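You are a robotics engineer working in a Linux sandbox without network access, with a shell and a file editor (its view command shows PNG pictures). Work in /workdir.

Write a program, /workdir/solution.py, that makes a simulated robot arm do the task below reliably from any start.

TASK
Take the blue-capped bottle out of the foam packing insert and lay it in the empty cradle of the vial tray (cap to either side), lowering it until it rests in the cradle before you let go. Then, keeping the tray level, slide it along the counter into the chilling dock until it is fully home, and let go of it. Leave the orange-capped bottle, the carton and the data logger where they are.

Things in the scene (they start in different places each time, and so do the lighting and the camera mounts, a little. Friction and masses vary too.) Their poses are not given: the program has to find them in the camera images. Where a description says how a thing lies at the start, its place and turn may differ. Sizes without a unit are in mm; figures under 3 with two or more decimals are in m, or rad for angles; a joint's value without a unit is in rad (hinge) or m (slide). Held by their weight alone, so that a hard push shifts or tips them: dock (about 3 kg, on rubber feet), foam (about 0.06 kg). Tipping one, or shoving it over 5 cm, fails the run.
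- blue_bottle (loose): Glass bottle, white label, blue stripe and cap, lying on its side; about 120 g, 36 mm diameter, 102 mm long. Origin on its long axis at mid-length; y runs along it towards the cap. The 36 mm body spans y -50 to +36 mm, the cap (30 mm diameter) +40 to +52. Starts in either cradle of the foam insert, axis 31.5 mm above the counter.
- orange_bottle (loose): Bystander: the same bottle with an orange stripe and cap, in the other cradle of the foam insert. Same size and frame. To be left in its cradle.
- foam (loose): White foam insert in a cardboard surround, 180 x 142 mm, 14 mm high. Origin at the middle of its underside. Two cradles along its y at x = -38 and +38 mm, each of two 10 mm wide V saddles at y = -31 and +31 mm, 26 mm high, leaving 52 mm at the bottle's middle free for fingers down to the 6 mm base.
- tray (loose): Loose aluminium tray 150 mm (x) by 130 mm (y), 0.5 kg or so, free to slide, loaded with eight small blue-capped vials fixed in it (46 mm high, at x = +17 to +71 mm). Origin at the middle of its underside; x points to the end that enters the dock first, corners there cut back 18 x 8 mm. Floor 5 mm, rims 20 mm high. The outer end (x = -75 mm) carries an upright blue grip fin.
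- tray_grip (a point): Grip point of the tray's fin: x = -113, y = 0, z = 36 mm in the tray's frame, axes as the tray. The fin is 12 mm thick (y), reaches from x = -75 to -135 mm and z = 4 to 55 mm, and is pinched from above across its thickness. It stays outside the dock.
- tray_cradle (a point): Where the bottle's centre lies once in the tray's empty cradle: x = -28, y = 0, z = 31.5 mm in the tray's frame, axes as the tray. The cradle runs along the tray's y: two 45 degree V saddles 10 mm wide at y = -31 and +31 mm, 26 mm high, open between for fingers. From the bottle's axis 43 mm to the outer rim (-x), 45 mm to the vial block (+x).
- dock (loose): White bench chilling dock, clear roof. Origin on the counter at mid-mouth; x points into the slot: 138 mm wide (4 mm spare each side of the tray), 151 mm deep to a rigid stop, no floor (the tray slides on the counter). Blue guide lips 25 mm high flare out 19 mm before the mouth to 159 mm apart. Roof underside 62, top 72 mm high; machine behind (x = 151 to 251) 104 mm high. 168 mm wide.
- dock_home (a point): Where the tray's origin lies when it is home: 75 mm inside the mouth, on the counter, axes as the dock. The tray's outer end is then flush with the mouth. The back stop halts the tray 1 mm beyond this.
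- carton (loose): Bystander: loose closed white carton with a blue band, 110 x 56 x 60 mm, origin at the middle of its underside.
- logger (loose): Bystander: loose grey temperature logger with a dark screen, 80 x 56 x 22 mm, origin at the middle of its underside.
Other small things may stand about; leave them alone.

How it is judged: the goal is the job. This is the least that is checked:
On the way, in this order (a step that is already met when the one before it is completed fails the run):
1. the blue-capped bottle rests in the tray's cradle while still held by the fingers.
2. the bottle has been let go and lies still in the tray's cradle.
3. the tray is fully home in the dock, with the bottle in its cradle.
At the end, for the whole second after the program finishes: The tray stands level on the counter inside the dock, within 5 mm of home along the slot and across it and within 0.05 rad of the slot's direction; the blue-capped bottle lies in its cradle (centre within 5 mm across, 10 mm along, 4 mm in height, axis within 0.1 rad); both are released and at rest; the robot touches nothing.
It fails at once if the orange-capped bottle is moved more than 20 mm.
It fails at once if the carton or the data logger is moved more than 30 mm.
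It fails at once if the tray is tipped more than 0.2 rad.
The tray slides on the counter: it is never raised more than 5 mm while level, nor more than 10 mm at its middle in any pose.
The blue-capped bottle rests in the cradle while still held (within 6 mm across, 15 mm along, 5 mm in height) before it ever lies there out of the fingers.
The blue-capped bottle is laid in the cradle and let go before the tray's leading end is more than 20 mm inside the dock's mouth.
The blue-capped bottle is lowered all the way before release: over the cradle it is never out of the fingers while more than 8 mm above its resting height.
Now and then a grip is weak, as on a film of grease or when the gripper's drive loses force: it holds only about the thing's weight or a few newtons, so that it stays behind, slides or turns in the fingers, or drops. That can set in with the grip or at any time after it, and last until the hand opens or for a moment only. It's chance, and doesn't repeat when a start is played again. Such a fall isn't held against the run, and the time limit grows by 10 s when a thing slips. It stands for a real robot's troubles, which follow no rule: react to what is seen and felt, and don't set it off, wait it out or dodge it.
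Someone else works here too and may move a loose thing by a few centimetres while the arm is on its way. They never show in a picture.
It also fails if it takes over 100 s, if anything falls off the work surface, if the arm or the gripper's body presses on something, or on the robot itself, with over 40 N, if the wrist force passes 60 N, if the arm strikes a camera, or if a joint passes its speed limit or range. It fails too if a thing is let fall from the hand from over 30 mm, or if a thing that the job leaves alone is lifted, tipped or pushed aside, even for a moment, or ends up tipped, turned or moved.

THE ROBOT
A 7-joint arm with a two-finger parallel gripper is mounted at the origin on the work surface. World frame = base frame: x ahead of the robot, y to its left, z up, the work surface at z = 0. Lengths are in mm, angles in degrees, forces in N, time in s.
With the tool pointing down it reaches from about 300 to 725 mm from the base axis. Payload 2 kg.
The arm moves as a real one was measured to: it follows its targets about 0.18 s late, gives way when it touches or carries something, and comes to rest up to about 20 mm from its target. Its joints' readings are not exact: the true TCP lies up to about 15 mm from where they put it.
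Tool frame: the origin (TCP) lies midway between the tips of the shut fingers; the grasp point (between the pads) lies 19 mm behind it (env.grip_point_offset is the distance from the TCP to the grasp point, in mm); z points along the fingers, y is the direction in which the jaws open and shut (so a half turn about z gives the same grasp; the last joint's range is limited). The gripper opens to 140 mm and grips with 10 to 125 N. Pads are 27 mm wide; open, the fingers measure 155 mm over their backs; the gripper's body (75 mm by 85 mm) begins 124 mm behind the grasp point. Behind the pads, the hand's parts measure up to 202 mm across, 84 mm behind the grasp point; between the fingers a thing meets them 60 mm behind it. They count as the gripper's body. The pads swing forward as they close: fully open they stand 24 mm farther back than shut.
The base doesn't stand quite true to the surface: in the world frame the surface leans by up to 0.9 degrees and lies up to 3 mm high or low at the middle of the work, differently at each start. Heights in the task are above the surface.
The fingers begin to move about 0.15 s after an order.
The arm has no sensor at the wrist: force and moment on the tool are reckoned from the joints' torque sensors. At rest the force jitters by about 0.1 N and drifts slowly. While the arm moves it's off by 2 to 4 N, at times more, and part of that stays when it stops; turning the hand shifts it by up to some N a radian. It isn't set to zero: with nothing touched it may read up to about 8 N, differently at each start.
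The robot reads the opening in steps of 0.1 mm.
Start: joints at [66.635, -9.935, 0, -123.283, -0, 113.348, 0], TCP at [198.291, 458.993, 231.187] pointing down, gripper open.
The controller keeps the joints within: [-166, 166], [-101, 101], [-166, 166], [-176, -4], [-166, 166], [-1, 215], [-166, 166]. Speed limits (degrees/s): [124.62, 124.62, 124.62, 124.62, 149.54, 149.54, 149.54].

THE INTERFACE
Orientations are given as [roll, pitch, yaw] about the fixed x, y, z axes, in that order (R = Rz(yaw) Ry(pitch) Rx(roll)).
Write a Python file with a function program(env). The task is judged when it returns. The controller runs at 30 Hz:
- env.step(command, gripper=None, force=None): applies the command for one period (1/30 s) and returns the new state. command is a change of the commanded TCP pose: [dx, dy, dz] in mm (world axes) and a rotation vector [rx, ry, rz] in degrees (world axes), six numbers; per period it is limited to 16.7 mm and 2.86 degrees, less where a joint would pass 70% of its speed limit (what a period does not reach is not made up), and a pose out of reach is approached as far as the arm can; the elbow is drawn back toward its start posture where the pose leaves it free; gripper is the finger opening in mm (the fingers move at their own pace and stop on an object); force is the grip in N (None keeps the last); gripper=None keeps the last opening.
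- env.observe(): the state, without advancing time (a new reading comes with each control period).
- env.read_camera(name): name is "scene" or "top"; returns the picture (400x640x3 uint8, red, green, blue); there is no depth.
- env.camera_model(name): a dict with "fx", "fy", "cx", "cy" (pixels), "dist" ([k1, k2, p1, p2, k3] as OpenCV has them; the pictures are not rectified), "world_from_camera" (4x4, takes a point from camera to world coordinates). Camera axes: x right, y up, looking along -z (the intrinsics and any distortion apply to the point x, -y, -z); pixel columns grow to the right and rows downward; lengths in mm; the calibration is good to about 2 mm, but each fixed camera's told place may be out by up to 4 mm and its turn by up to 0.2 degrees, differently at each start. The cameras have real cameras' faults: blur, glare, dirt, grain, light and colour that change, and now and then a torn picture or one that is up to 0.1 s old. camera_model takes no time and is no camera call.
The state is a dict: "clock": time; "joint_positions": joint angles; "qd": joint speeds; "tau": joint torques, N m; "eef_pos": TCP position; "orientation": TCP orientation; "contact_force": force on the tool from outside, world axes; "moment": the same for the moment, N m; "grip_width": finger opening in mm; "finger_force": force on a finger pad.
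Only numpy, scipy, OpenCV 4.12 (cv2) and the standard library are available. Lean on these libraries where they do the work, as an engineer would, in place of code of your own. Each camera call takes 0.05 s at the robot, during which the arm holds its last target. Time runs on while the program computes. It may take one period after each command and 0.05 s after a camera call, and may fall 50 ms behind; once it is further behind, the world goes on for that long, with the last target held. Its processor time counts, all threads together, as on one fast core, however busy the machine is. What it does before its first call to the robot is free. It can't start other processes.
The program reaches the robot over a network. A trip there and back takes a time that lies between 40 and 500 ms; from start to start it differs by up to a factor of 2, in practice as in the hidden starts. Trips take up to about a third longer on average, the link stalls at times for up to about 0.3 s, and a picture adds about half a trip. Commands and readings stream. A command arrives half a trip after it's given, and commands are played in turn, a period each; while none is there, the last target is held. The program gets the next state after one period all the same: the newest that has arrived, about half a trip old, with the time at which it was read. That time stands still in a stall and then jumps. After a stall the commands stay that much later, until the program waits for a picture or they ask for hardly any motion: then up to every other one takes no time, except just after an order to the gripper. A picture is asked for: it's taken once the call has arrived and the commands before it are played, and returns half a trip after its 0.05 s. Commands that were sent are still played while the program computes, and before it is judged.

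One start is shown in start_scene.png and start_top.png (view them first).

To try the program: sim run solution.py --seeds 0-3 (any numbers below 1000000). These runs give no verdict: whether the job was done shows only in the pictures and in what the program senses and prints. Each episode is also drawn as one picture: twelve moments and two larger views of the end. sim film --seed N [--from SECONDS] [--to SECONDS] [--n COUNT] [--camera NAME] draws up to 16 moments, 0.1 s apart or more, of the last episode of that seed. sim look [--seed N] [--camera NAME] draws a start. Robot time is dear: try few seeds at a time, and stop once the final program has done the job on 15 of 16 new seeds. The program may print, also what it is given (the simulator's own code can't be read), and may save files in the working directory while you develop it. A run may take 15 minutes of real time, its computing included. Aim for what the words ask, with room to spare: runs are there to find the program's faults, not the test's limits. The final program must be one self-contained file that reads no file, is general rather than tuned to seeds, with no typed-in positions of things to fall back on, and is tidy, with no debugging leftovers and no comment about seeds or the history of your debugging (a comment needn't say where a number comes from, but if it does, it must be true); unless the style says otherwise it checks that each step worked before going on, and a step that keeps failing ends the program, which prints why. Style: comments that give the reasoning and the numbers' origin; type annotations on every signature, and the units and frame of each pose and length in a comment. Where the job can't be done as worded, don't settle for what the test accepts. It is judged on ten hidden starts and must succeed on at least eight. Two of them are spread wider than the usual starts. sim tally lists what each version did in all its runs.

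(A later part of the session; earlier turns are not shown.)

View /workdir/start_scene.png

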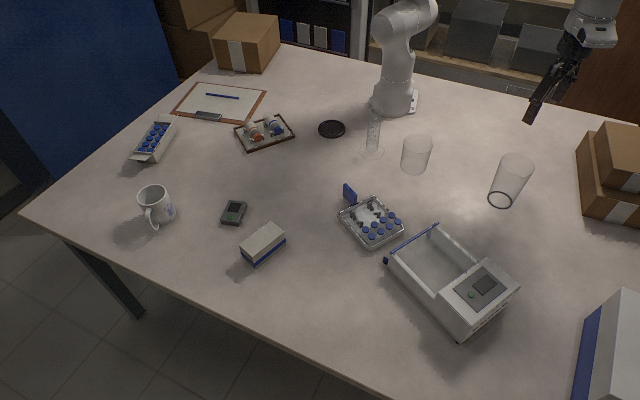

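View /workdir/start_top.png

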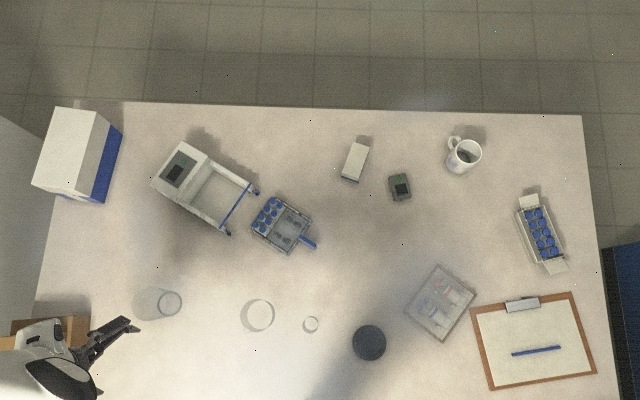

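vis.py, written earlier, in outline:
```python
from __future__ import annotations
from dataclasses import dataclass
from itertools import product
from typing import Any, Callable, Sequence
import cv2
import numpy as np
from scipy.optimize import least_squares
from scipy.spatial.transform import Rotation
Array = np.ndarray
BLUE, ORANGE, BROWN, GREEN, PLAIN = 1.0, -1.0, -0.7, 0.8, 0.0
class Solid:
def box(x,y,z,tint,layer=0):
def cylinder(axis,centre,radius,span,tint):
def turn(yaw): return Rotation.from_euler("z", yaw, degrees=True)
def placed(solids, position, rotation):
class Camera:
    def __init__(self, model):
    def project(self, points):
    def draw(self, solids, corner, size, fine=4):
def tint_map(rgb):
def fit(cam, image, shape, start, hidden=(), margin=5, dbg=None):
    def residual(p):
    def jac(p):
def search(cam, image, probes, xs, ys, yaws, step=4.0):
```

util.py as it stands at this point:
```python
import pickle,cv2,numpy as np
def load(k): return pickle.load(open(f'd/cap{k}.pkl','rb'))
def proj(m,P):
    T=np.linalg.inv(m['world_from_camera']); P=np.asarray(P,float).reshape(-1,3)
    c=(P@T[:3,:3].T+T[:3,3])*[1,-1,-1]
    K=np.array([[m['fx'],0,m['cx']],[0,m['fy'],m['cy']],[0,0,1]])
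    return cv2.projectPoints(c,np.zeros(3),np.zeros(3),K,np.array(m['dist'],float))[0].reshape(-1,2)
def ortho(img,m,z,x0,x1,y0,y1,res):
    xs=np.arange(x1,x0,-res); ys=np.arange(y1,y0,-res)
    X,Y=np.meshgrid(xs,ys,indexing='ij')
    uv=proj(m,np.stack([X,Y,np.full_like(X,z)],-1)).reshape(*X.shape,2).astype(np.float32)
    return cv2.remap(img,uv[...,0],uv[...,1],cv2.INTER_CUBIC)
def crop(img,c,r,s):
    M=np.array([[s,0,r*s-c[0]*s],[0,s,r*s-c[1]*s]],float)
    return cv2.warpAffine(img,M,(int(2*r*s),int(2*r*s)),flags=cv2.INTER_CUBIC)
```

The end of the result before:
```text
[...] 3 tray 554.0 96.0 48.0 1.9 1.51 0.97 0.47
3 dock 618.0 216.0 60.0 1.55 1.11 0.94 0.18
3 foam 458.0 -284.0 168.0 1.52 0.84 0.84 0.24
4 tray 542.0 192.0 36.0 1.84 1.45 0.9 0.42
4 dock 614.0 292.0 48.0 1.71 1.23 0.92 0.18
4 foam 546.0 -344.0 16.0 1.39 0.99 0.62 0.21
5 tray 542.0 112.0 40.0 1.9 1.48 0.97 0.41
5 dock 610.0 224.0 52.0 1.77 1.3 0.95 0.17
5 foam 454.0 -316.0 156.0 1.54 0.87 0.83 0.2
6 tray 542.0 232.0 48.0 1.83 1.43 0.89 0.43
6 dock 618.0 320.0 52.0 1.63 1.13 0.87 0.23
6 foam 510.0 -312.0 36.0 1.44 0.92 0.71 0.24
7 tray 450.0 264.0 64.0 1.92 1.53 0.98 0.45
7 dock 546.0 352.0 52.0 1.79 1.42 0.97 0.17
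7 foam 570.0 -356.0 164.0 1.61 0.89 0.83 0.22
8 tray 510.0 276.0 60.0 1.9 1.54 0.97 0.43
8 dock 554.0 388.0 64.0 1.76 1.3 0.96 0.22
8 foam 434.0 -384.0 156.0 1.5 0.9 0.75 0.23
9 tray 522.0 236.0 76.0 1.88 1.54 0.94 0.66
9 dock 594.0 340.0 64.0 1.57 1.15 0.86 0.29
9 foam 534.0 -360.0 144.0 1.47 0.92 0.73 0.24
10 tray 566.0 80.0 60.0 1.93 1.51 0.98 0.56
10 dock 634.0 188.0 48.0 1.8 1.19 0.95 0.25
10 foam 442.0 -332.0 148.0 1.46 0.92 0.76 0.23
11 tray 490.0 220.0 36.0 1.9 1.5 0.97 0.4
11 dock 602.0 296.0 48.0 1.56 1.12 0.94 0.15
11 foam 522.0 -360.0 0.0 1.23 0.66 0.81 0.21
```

```bash
cd /workdir; cat > g2.py <<'E'
from vis import *
from util import load
import pickle,sys
res=pickle.load(open('d/coarse.pkl','rb'))
D=[]
for k in range(12):
    d=load(k);cams={n:Camera(d[n+'_m']) for n in('scene','top')};I={n:np.mean(d[n],0).astype(np.uint8) for n in cams};D.append((cams,{n:tint_map(I[n]) for n in cams},I))
def tray(g): return [cylinder(2,(x,y),g[4],(46-g[5],46),1) for x in g[:2] for y in(-g[3],-g[2],g[2],g[3])]+[box((-135,-75),(-6,6),(4,55),1),box((-75,-72),(-65,65),(0,20),0)]
def dock(g): return [box((g[0],g[1]),(-g[2],g[2]),(g[3],72),1),cylinder(2,(g[4],g[5]),g[6],(104,108),.8)]+[Solid(np.array([(x,s*(y+t),z) for x,y in((0,69),(-19,79.5)) for t in(0,g[7]) for z in(0,25)],float),.7) for s in(-1,1)]+[box((0,30),(s*69,s*84),(0,62),0) for s in (-1,1)]
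def bottle(g,t): return [cylinder(1,(0,0),15,(40,52),t),cylinder(1,(0,0),18.3,(g[1],g[2]),t),cylinder(1,(0,0),18.2,(-35,g[1]),0),cylinder(1,(0,0),18.2,(g[2],g[3]),0)]
def foam(g,side=1,dy=(0,0)):
    return [box((s*(90-g[0]),s*90),(-71,71),(0,14),-.7,-2) for s in(-1,1)]+[box((-90,90),(s*(71-g[0]),s*71),(0,14),-.7,-2) for s in(-1,1)]+[box((g[0]-90,90-g[0]),(g[0]-71,71-g[0]),(13.9,14),0,-1)][:g[4]>0 and 0]+placed(bottle(g,1),[38*side,dy[0],31.5],turn(0))+placed(bottle(g,-1),[-38*side,dy[1],31.5],turn(0))
for nm,f,g in(('tray',tray,[31,58,15,45,10,6.]),('dock',dock,[-2,6,84,64,200,-35,7,4.]),('foam',foam,[5,9,16,24,0.])):
    g=np.array(g,float);poses={};side={}
    for k in range(12):
        p=res[k,nm].copy()
        if nm=='foam':
            if p[2]>90:p[2]-=180
            side[k]=max((1,-1),key=lambda s:fit(D[k][0]['scene'],D[k][1]['scene'],lambda q:placed(foam(g,s),[q[0],q[1],0],turn(q[2])),p)[1])
        for n in('scene','top'):poses[k,n]=p
    F=(lambda g,k:foam(g,side[k])) if nm=='foam' else (lambda g,k:f(g))
    for it in range(4):
        G={'scene':[],'top':[]};sc={};dbg=[]
        for (k,n),p in poses.items():
            c,T=D[k][0][n],D[k][1][n]
            poses[k,n],sc[k,n]=fit(c,T,lambda q:placed(F(g,k),[q[0],q[1],0],turn(q[2])),p,dbg=dbg)
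            q=poses[k,n]
            if nm=='dock': G[n].append(fit(c,T,lambda h:placed(F(h,k),[q[0],q[1],0],turn(q[2])),g,margin=9)[0])
            else: G[n].append(fit(c,T,lambda h:placed(F(h[3:],k),[h[0],h[1],0],turn(h[2])),np.r_[q,g])[0][3:])
        print(nm,{n:np.median(G[n],0).round(1) for n in G},np.std(G['scene'],0).round(1))
        if it<3 and nm!='dock': g=np.median(G['scene'],0)
        if nm=='dock':break
    for k in range(12):print(k,poses[k,'scene'].round(1),(poses[k,'top']-poses[k,'scene']).round(1),round(sc[k,'scene'],2),round(sc[k,'top'],2))
    # mean views in the object's frame
    rows=[]
    for n in('scene','top'):
        r=[]
        for z in {'tray':(46,20),'dock':(72,106),'foam':(14,40)}[nm]:
            X,Y=np.meshgrid(np.arange(-150,150,.5)+(110 if nm=='dock' else 0),np.arange(110,-110,-.5));acc=[]
            for k in range(12):
                q=poses[k,n];P=turn(q[2]).apply(np.dstack([X,Y,X*0+z]).reshape(-1,3))+[q[0],q[1],0]
                im=cv2.remap(D[k][2][n],D[k][0][n].project(P).reshape(*X.shape,2).astype(np.float32),None,cv2.INTER_CUBIC).astype(float);acc.append(im/np.median(im,(0,1))*170)
            r.append(np.clip(np.mean(acc,0),0,255).astype(np.uint8)[:,:,::-1])
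        rows.append(np.hstack(r))
    cv2.imwrite(f'o_{nm}.png',np.vstack(rows))
cv2.imwrite('z.png',np.vstack([cv2.imread(f'o_{n}.png') for n in('dock','foam')]))
E
OMP_NUM_THREADS=1 python3 g2.py
```

View /workdir/z.png

```text
tray {'scene': array([30.3, 57.8, 15. , 45.1, 10.1,  5.2]), 'top': array([28.5, 54.1, 14.9, 44.6, 11.1,  4. ])} [1.  1.1 0.1 0.3 0.2 0.9]
tray {'scene': array([30.1, 57.3, 15. , 45.1, 10.1,  5.2]), 'top': array([29. , 54.4, 14.9, 44.5, 11.3,  3.4])} [0.7 0.8 0.1 0.3 0.2 1. ]
tray {'scene': array([29.9, 57.2, 15. , 45.1, 10.1,  5.1]), 'top': array([28.9, 54. , 14.9, 44.6, 11.2,  3.8])} [0.9 0.9 0.1 0.4 0.3 0.8]
tray {'scene': array([29.9, 57.2, 15. , 45.1, 10.1,  5. ]), 'top': array([28.8, 54.2, 14.9, 44.6, 11.2,  3.6])} [0.8 0.8 0.1 0.4 0.3 1.1]
0 [524.9 169.   53.3] [16.1  2.8  0.6] 0.94 0.93
1 [510.5 163.3  63.9] [-4.3  6.   1.2] 0.93 0.94
2 [517.8 151.1  32.8] [ 6.2 -3.4  1. ] 0.9 0.95
3 [551.3  98.5  47.6] [-1.4 -3.2  1.2] 0.91 0.95
4 [536.2 191.8  37. ] [ 3.7 -1.6 -0.1] 0.91 0.95
5 [538.  108.8  37.6] [1.3 1.9 0.2] 0.91 0.94
6 [537.7 233.2  48.7] [-1.2 -0.6  0.5] 0.91 0.95
7 [445.1 265.3  61.4] [ 4.7 -1.8 -0. ] 0.96 0.95
8 [505.1 279.3  59.1] [-4.  -0.5  0.6] 0.91 0.96
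9 [516.9 239.9  76.6] [ 6.8 -1.4  0.7] 0.95 0.95
10 [563.5  81.9  59.7] [ 0.8 -3.5  0.8] 0.93 0.94
11 [488.6 219.6  34.3] [-6.4  0.9  0.3] 0.95 0.96
dock {'scene': array([  0.3,   1.7,  84.9,  61.8, 200.5, -34.9,   5.4,   2.1]), 'top': array([ -2. ,   7.1,  83.5,  62.6, 199.1, -32.5,  10.2,   6.6])} [0.4 1.7 0.8 4.2 1.2 0.7 1.4 1.3]
0 [625.5 238.5  46.9] [16.9  3.7 -0.3] 0.86 0.78
1 [555.4 285.3  67.9] [-5.3  6.1 -0.2] 0.87 0.92
2 [608.1 233.9  48.9] [ 9.  -2.1 -0.5] 0.81 0.88
3 [612.8 216.   59.8] [ 9.5 -5.5  1.1] 0.85 0.61
4 [613.6 289.2  48.3] [ 4.4 -1.3 -0.6] 0.84 0.9
5 [613.3 220.1  53.3] [ 2.4  2.4 -0.7] 0.87 0.92
6 [609.7 323.9  54.6] [ 0.5 -0.1  0.2] 0.87 0.9
7 [542.9 352.7  51.7] [ 6.2  0.1 -0.1] 0.9 0.9
8 [551.5 388.8  64.2] [-4.2  0.4 -0. ] 0.9 0.91
9 [593.6 338.4  64.2] [ 4.7 -1.4 -0.4] 0.84 0.87
10 [627.9 191.3  49.8] [ 2.  -2.7 -0.9] 0.9 0.91
11 [595.9 299.1  47. ] [-4.9  1.7  0.2] 0.9 0.8
Traceback (most recent call last):
  File "/workdir/g2.py", line 19, in <module>
    side[k]=max((1,-1),key=lambda s:fit(D[k][0]['scene'],D[k][1]['scene'],lambda q:placed(foam(g,s),[q[0],q[1],0],turn(q[2])),p)[1])
            ~~~^^^^^^^^^^^^^^^^^^^^^^^^^^^^^^^^^^^^^^^^^^^^^^^^^^^^^^^^^^^^^^^^^^^^^^^^^^^^^^^^^^^^^^^^^^^^^^^^^^^^^^^^^^^^^^^^^^^^^
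  File "/workdir/g2.py", line 19, in <lambda>
    side[k]=max((1,-1),key=lambda s:fit(D[k][0]['scene'],D[k][1]['scene'],lambda q:placed(foam(g,s),[q[0],q[1],0],turn(q[2])),p)[1])
                                    ~~~^^^^^^^^^^^^^^^^^^^^^^^^^^^^^^^^^^^^^^^^^^^^^^^^^^^^^^^^^^^^^^^^^^^^^^^^^^^^^^^^^^^^^^^^^
  File "/workdir/vis.py", line 60, in fit
    px = cam.project(np.vstack([s.points for s in shape(start)]))
                                                  ~~~~~^^^^^^^
  File "/workdir/g2.py", line 19, in <lambda>
    side[k]=max((1,-1),key=lambda s:fit(D[k][0]['scene'],D[k][1]['scene'],lambda q:placed(foam(g,s),[q[0],q[1],0],turn(q[2])),p)[1])
                                                                                          ~~~~^^^^^
  File "/workdir/g2.py", line 12, in foam
    return [box((s*(90-g[0]),s*90),(-71,71),(0,14),-.7,-2) for s in(-1,1)]+[box((-90,90),(s*(71-g[0]),s*71),(0,14),-.7,-2) for s in(-1,1)]+[box((g[0]-90,90-g[0]),(g[0]-71,71-g[0]),(13.9,14),0,-1)][:g[4]>0 and 0]+placed(bottle(g,1),[38*side,dy[0],31.5],turn(0))+placed(bottle(g,-1),[-38*side,dy[1],31.5],turn(0))
                                                                                                                                           ~~~~~~~~~~~~~~~~~~~~~~~~~~~~~~~~~~~~~~~~~~~~~~~~~~~~~~~~~^^^^^^^^^^^^^^^
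TypeError: slice indices must be integers or None or have an __index__ method
```

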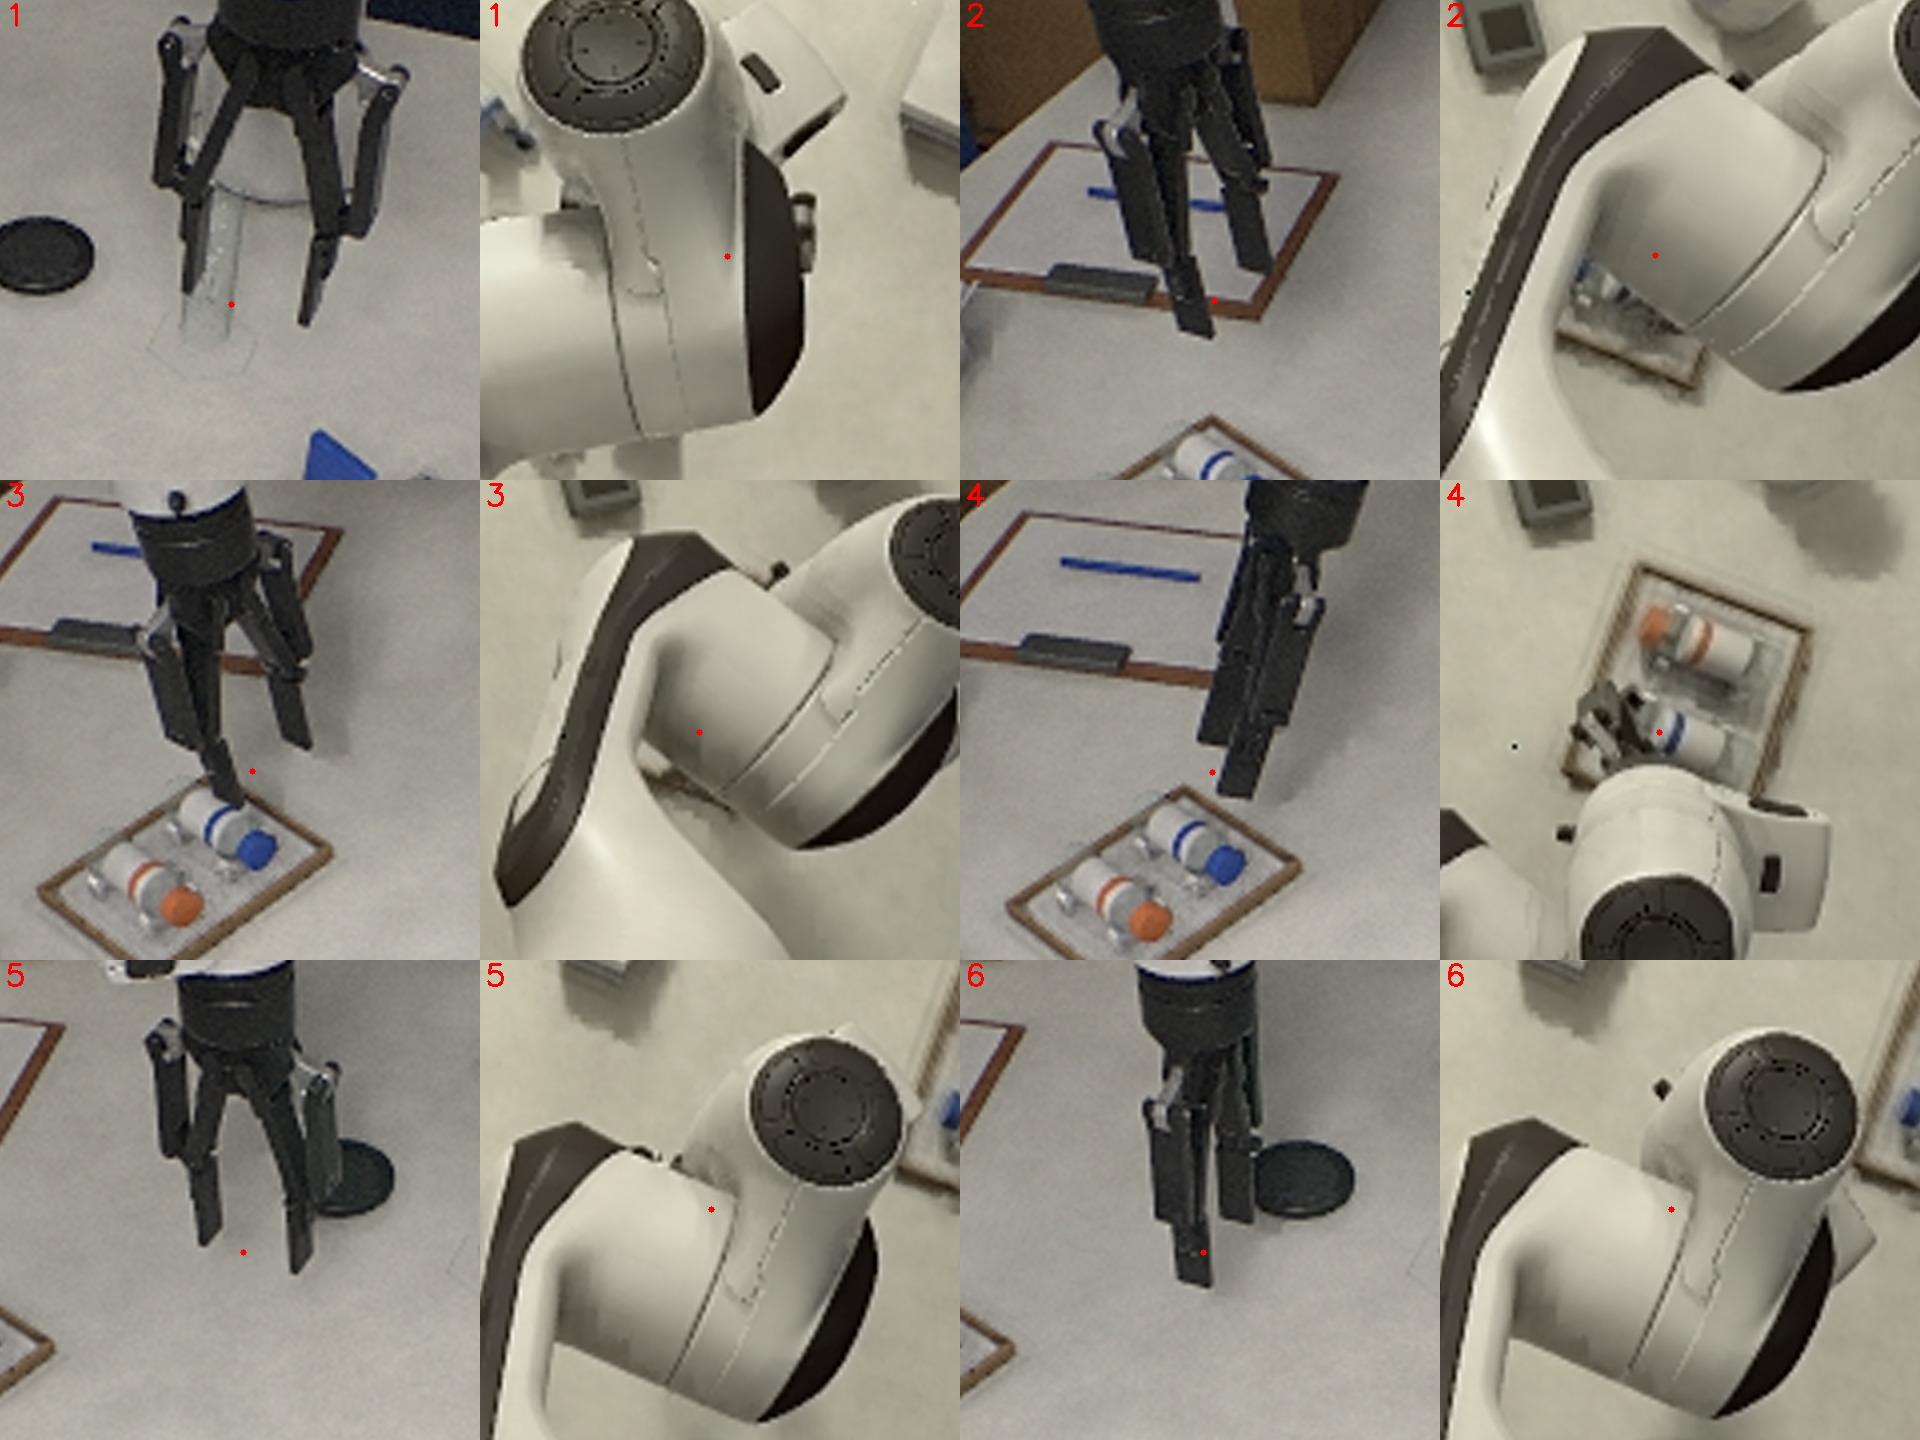

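```bash
cd /workdir; sed -i 's/+\[box((g\[0\]-90,90-g\[0\]),(g\[0\]-71,71-g\[0\]),(13.9,14),0,-1)\]\[:g\[4\]>0 and 0\]//; s/\[5,9,16,24,0.\]/[5,9,16,24.]/' g2.py; OMP_NUM_THREADS=1 python3 g2.py | tail -16; python3 -c "
import cv2,numpy as np
a=[cv2.imread(f'o_{n}.png') for n in('tray','dock','foam')]
cv2.imwrite('z.png',np.hstack([np.vstack([x[:440,:600],x[440:,:600],x[440:,600:]]) for x in a]))"
```

View /workdir/z.png

```text
foam {'scene': array([ 1.9,  7.9, 15.2, 27.5]), 'top': array([ 3.2,  7. , 15.8, 24. ])} [1.2 1.3 1.  5.3]
foam {'scene': array([ 1.9,  7.9, 15.2, 27.5]), 'top': array([ 2.6,  7.4, 15.3, 27.5])} [1.1 1.  0.8 3.6]
foam {'scene': array([ 1.9,  7.9, 15.2, 27.5]), 'top': array([ 2.6,  7.4, 15.3, 27.5])} [1.1 1.  0.8 3.6]
foam {'scene': array([ 1.9,  7.9, 15.2, 27.5]), 'top': array([ 2.6,  7.4, 15.3, 27.5])} [1.1 1.  0.8 3.6]
0 [ 547.8 -252.4  -22.5] [11.3  2.3  0.8] 0.95 0.91
1 [ 572.9 -297.4   25.2] [-5.1  4.2 -0.1] 0.94 0.92
2 [ 569.8 -234.5   -9.7] [ 0.8 -7.6 -0.1] 0.92 0.91
3 [ 455.  -285.7   -9.4] [-6.7 -5.9 -0.4] 0.93 0.93
4 [ 543.  -345.1   16.7] [ 3.1  2.1 -0.9] 0.91 0.86
5 [ 452.1 -319.7  -25. ] [-6.3  1.1 -0.7] 0.93 0.89
6 [ 503.6 -313.3   31.3] [-0.  -0.3  1.4] 0.84 0.88
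7 [ 568.2 -361.4  -16.5] [-0.2 -3.8  0.1] 0.94 0.94
8 [ 429.8 -388.8  -24.9] [-2.3 -1.9  0.3] 0.9 0.85
9 [ 531.  -363.6  -37.4] [ 6.4 -3.  -0. ] 0.95 0.91
10 [ 439.5 -333.6  -32.3] [-3.  -4.  -0.3] 0.94 0.93
11 [ 517.9 -366.7    1.6] [-1.6  0.9 -0.2] 0.93 0.86
```

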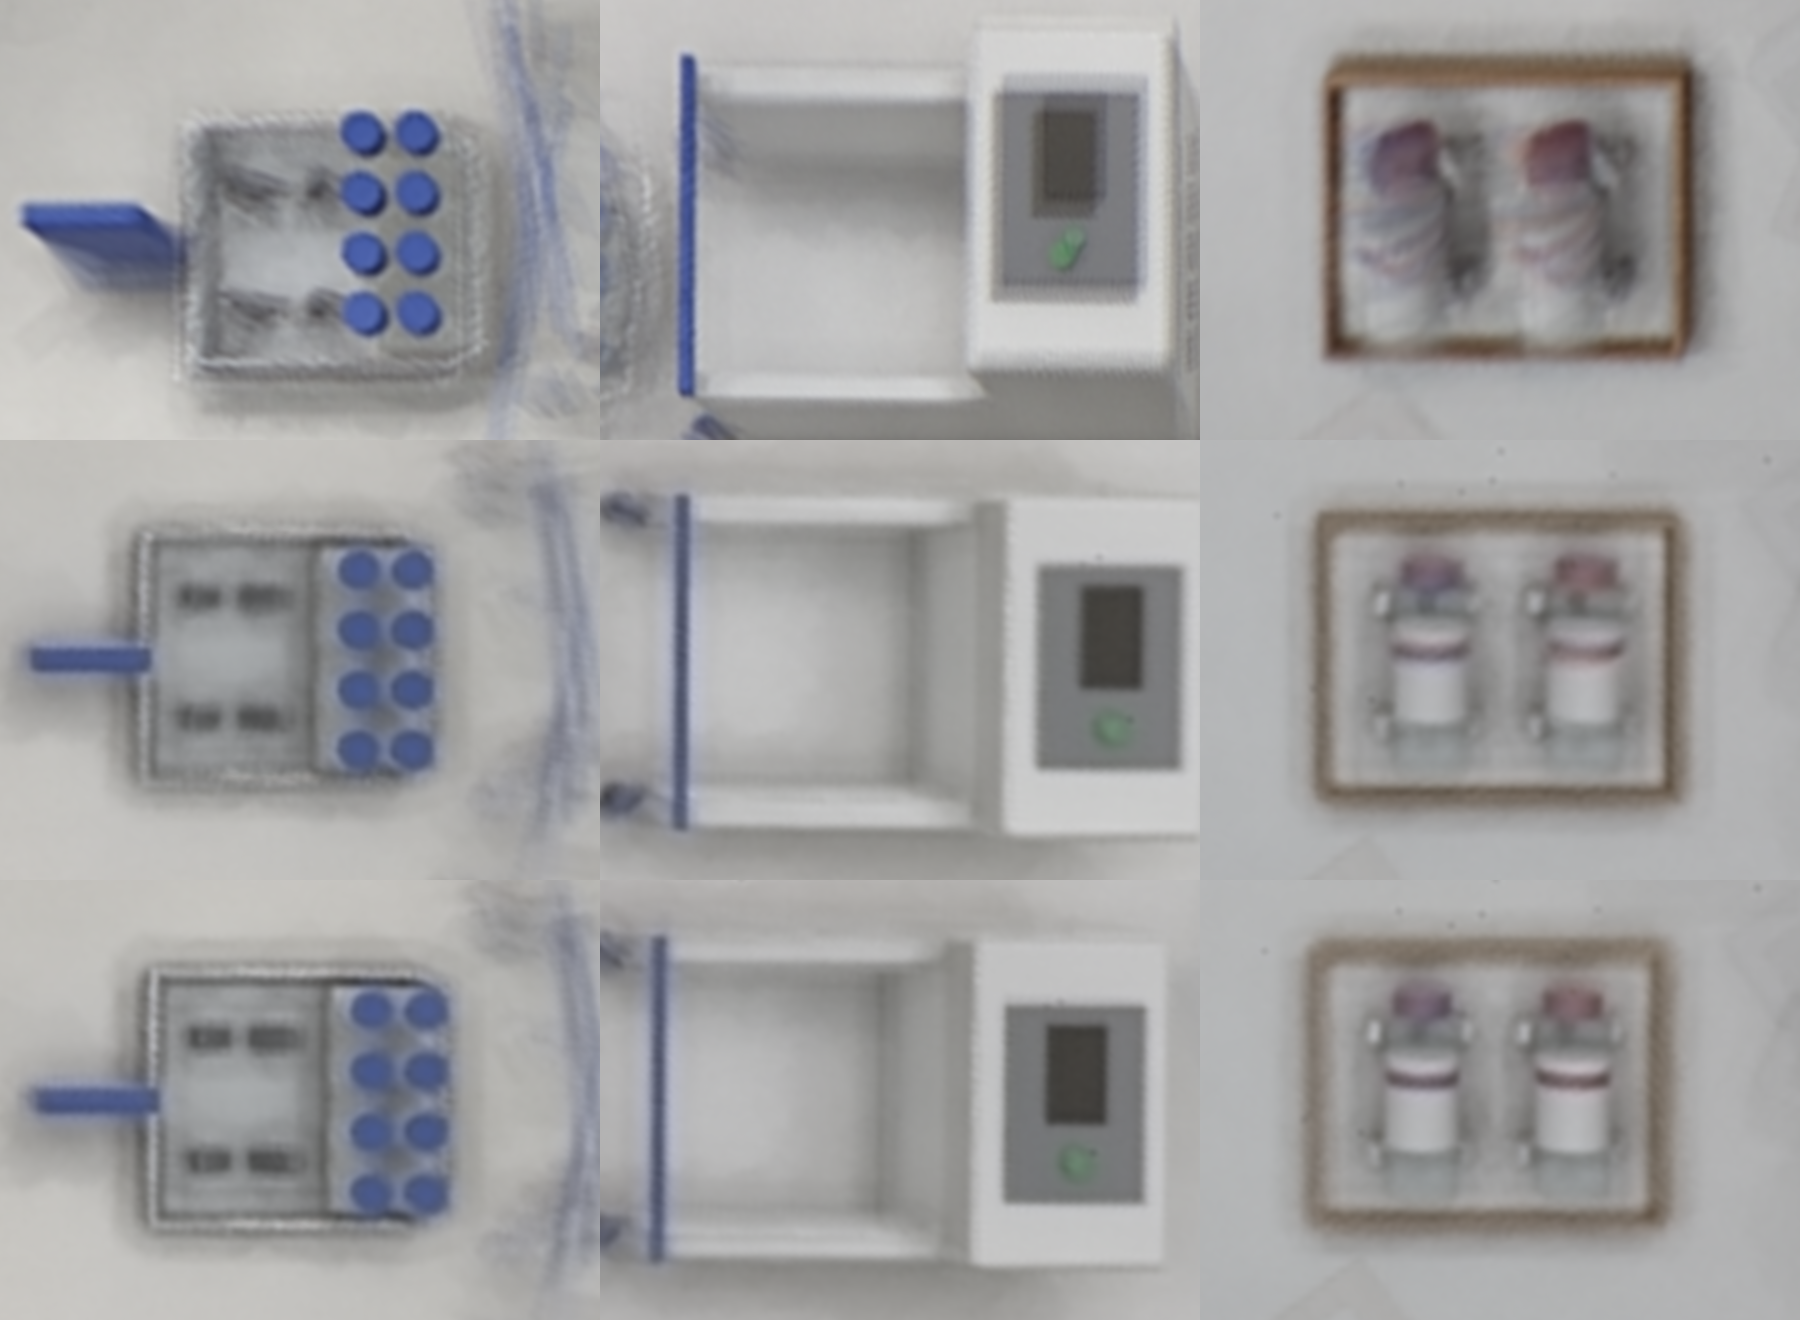

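```bash
cd /workdir; cat > g3.py <<'E'
from vis import *
import pickle
log,pics,ms,mt=pickle.load(open('d/ex1.pkl','rb'));cam=Camera(ms)
def back(w): return 100-np.sqrt(100**2-(w*0.464)**2)
def fingers(w,g): return [box((-g[0],g[0]),(s*w/2,s*(w/2+g[1])),(-65-back(w),-back(w)),1) for s in(-1,1)]
def links(w): return [Solid(np.array([(x,s*y,z) for x in(-22,22) for y,z in((w/2-4,-45-back(w)),(w/2+28,-50-back(w)),(w/4+75,-130),(0,-150))]),1) for s in(-1,1)]
tiles=[]
for i,(a,b,s) in enumerate(pics):
    if i==0:continue
    R=Rotation.from_euler('xyz',s['orientation'],degrees=True);p=s['eef_pos'];w=s['grip_width']
    ray=p-cam.position;ray/=np.linalg.norm(ray);u=np.cross(ray,[0,0,1]);u/=np.linalg.norm(u);v=np.cross(u,ray)
    img=-cv2.GaussianBlur(a.astype(np.float32).mean(2),(0,0),.6)
    x=np.array([6.,-1]);dbg=[]
    for it in range(2):
        hid=placed(links(w),p+x[0]*u+x[1]*v,R)
        x,sc=fit(cam,img,lambda q:placed(fingers(w,[13.5,7.5]),p+q[0]*u+q[1]*v,R),x,hid,dbg=dbg)
    y,sc2=fit(cam,img,lambda q:placed(fingers(w,q[2:]),p+q[0]*u+q[1]*v,R),np.r_[x,13.5,7.5],hid)
    print(i,p.round(),s['orientation'][2].round(),round(w),x.round(1),round(sc,3),y.round(1),round(sc2,3))
    A,B,M=dbg[-1];A=cv2.normalize(A,None,0,255,cv2.NORM_MINMAX)
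    t=np.dstack([M*80,A,B*255]).astype(np.uint8);t=cv2.resize(t,None,fx=6,fy=6,interpolation=0);c=np.zeros((360,400,3),np.uint8);c[:t.shape[0],:t.shape[1]]=t[:360,:400];tiles.append(c)
cv2.imwrite('z.png',np.vstack([np.hstack(tiles[i*4:i*4+4]) for i in range(3)]))
E
python3 g3.py
```

View /workdir/z.png

```text
1 [480.  97. 237.] 0.0 68 [10.   2.3] 0.943 [9.5 0.2 9.9 6.5] 0.958
2 [ 520. -319.  196.] -89.0 68 [ 8.8 -4.5] 0.713 [ 9.  -4.5 12.2  7.6] 0.719
3 [ 517. -317.   85.] -100.0 68 [ 8.5 -4.1] 0.829 [ 8.8 -4.4 12.8  7.4] 0.83
4 [ 521. -318.  102.] -47.0 68 [ 6.7 -1.9] 0.877 [ 5.9 -2.3 12.2  4.3] 0.897
5 [ 443. -126.  106.] -1.0 68 [ 9.4 -0.1] 0.953 [ 9.  -1.  12.6  6.1] 0.962
6 [ 441. -127.  106.] -88.0 68 [10.8 -0.9] 0.671 [11.2  0.2 13.   9.2] 0.677
7 [ 441. -127.  106.] -88.0 0 [10.1  0.5] 0.906 [10.3  0.9 12.5  8.4] 0.908
8 [ 436. -125.   28.] -88.0 0 [9.2 0.7] 0.981 [ 9.1 -0.  13.   6.6] 0.984
9 [ 438. -125.    1.] -88.0 0 [8.  0.5] 0.984 [ 8.  -0.3 12.6  6.5] 0.989
10 [ 437. -131.  104.] -3.0 68 [4.3 1.8] 0.888 [ 4.   1.6 12.9  6.5] 0.893
11 [492. 166. 126.] -31.0 68 [8.4 3.3] 0.69 [ 8.   2.8 11.8  6. ] 0.702
12 [449. 104.  96.] 52.0 50 [8.8 3.9] 0.945 [ 9.2  3.4 11.6  7.3] 0.955
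```

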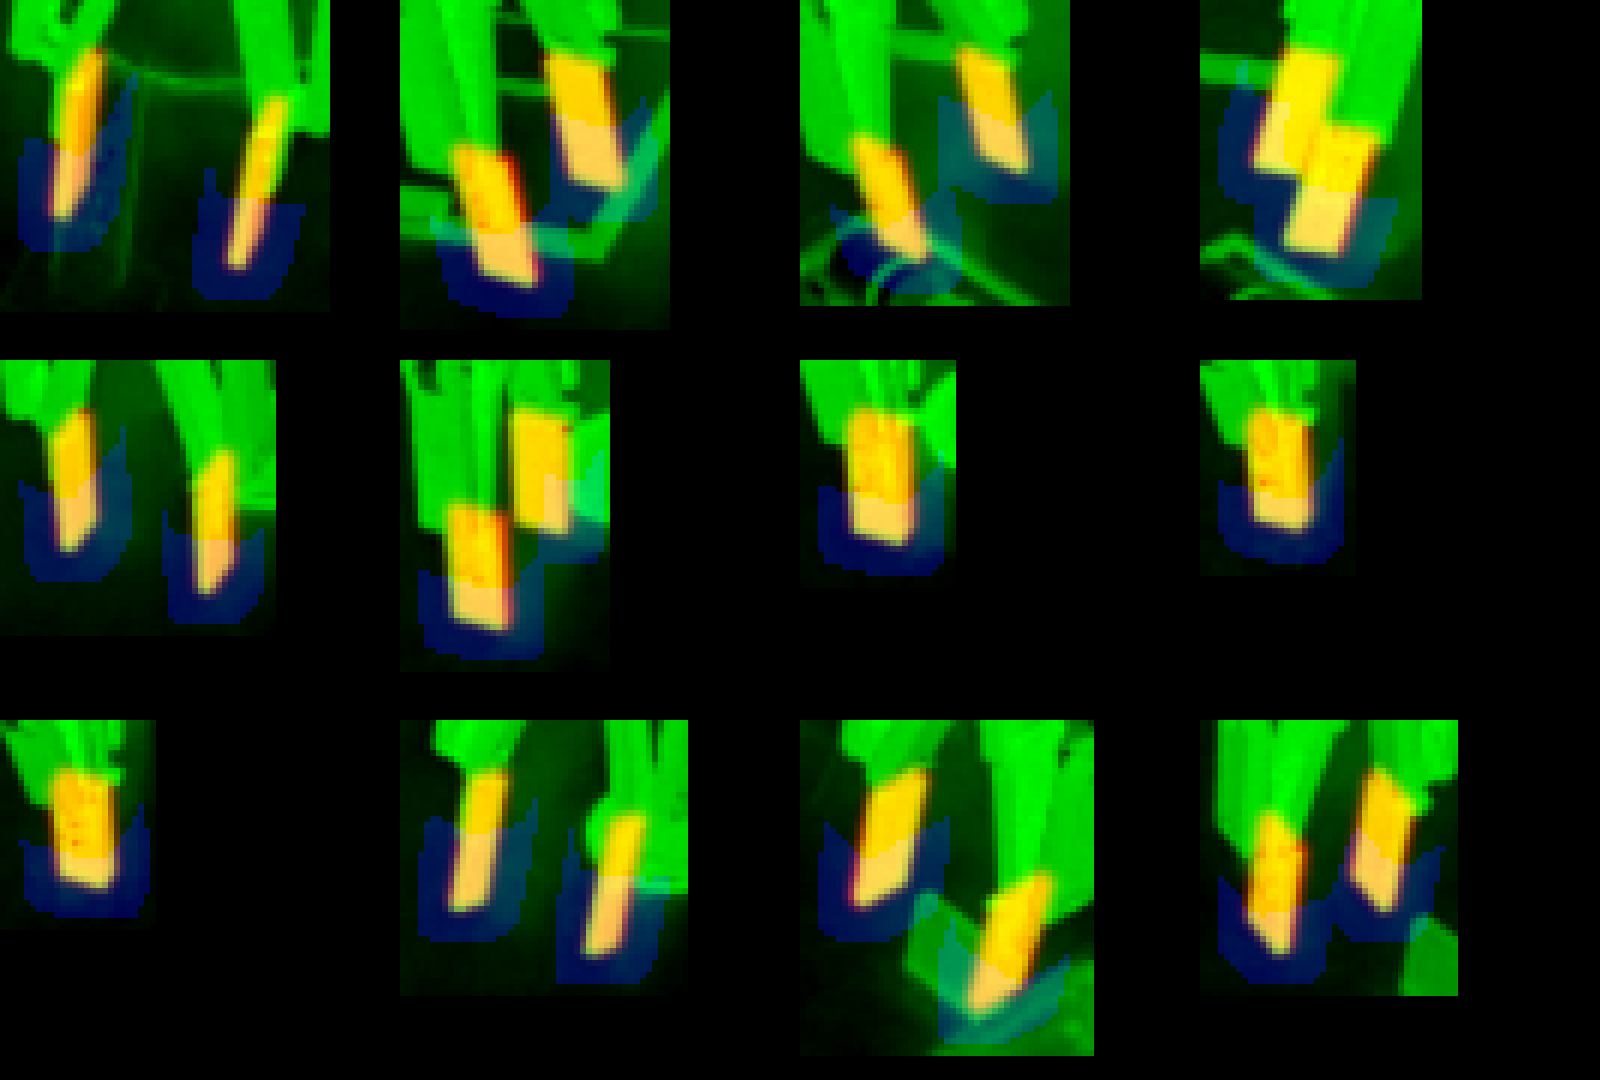

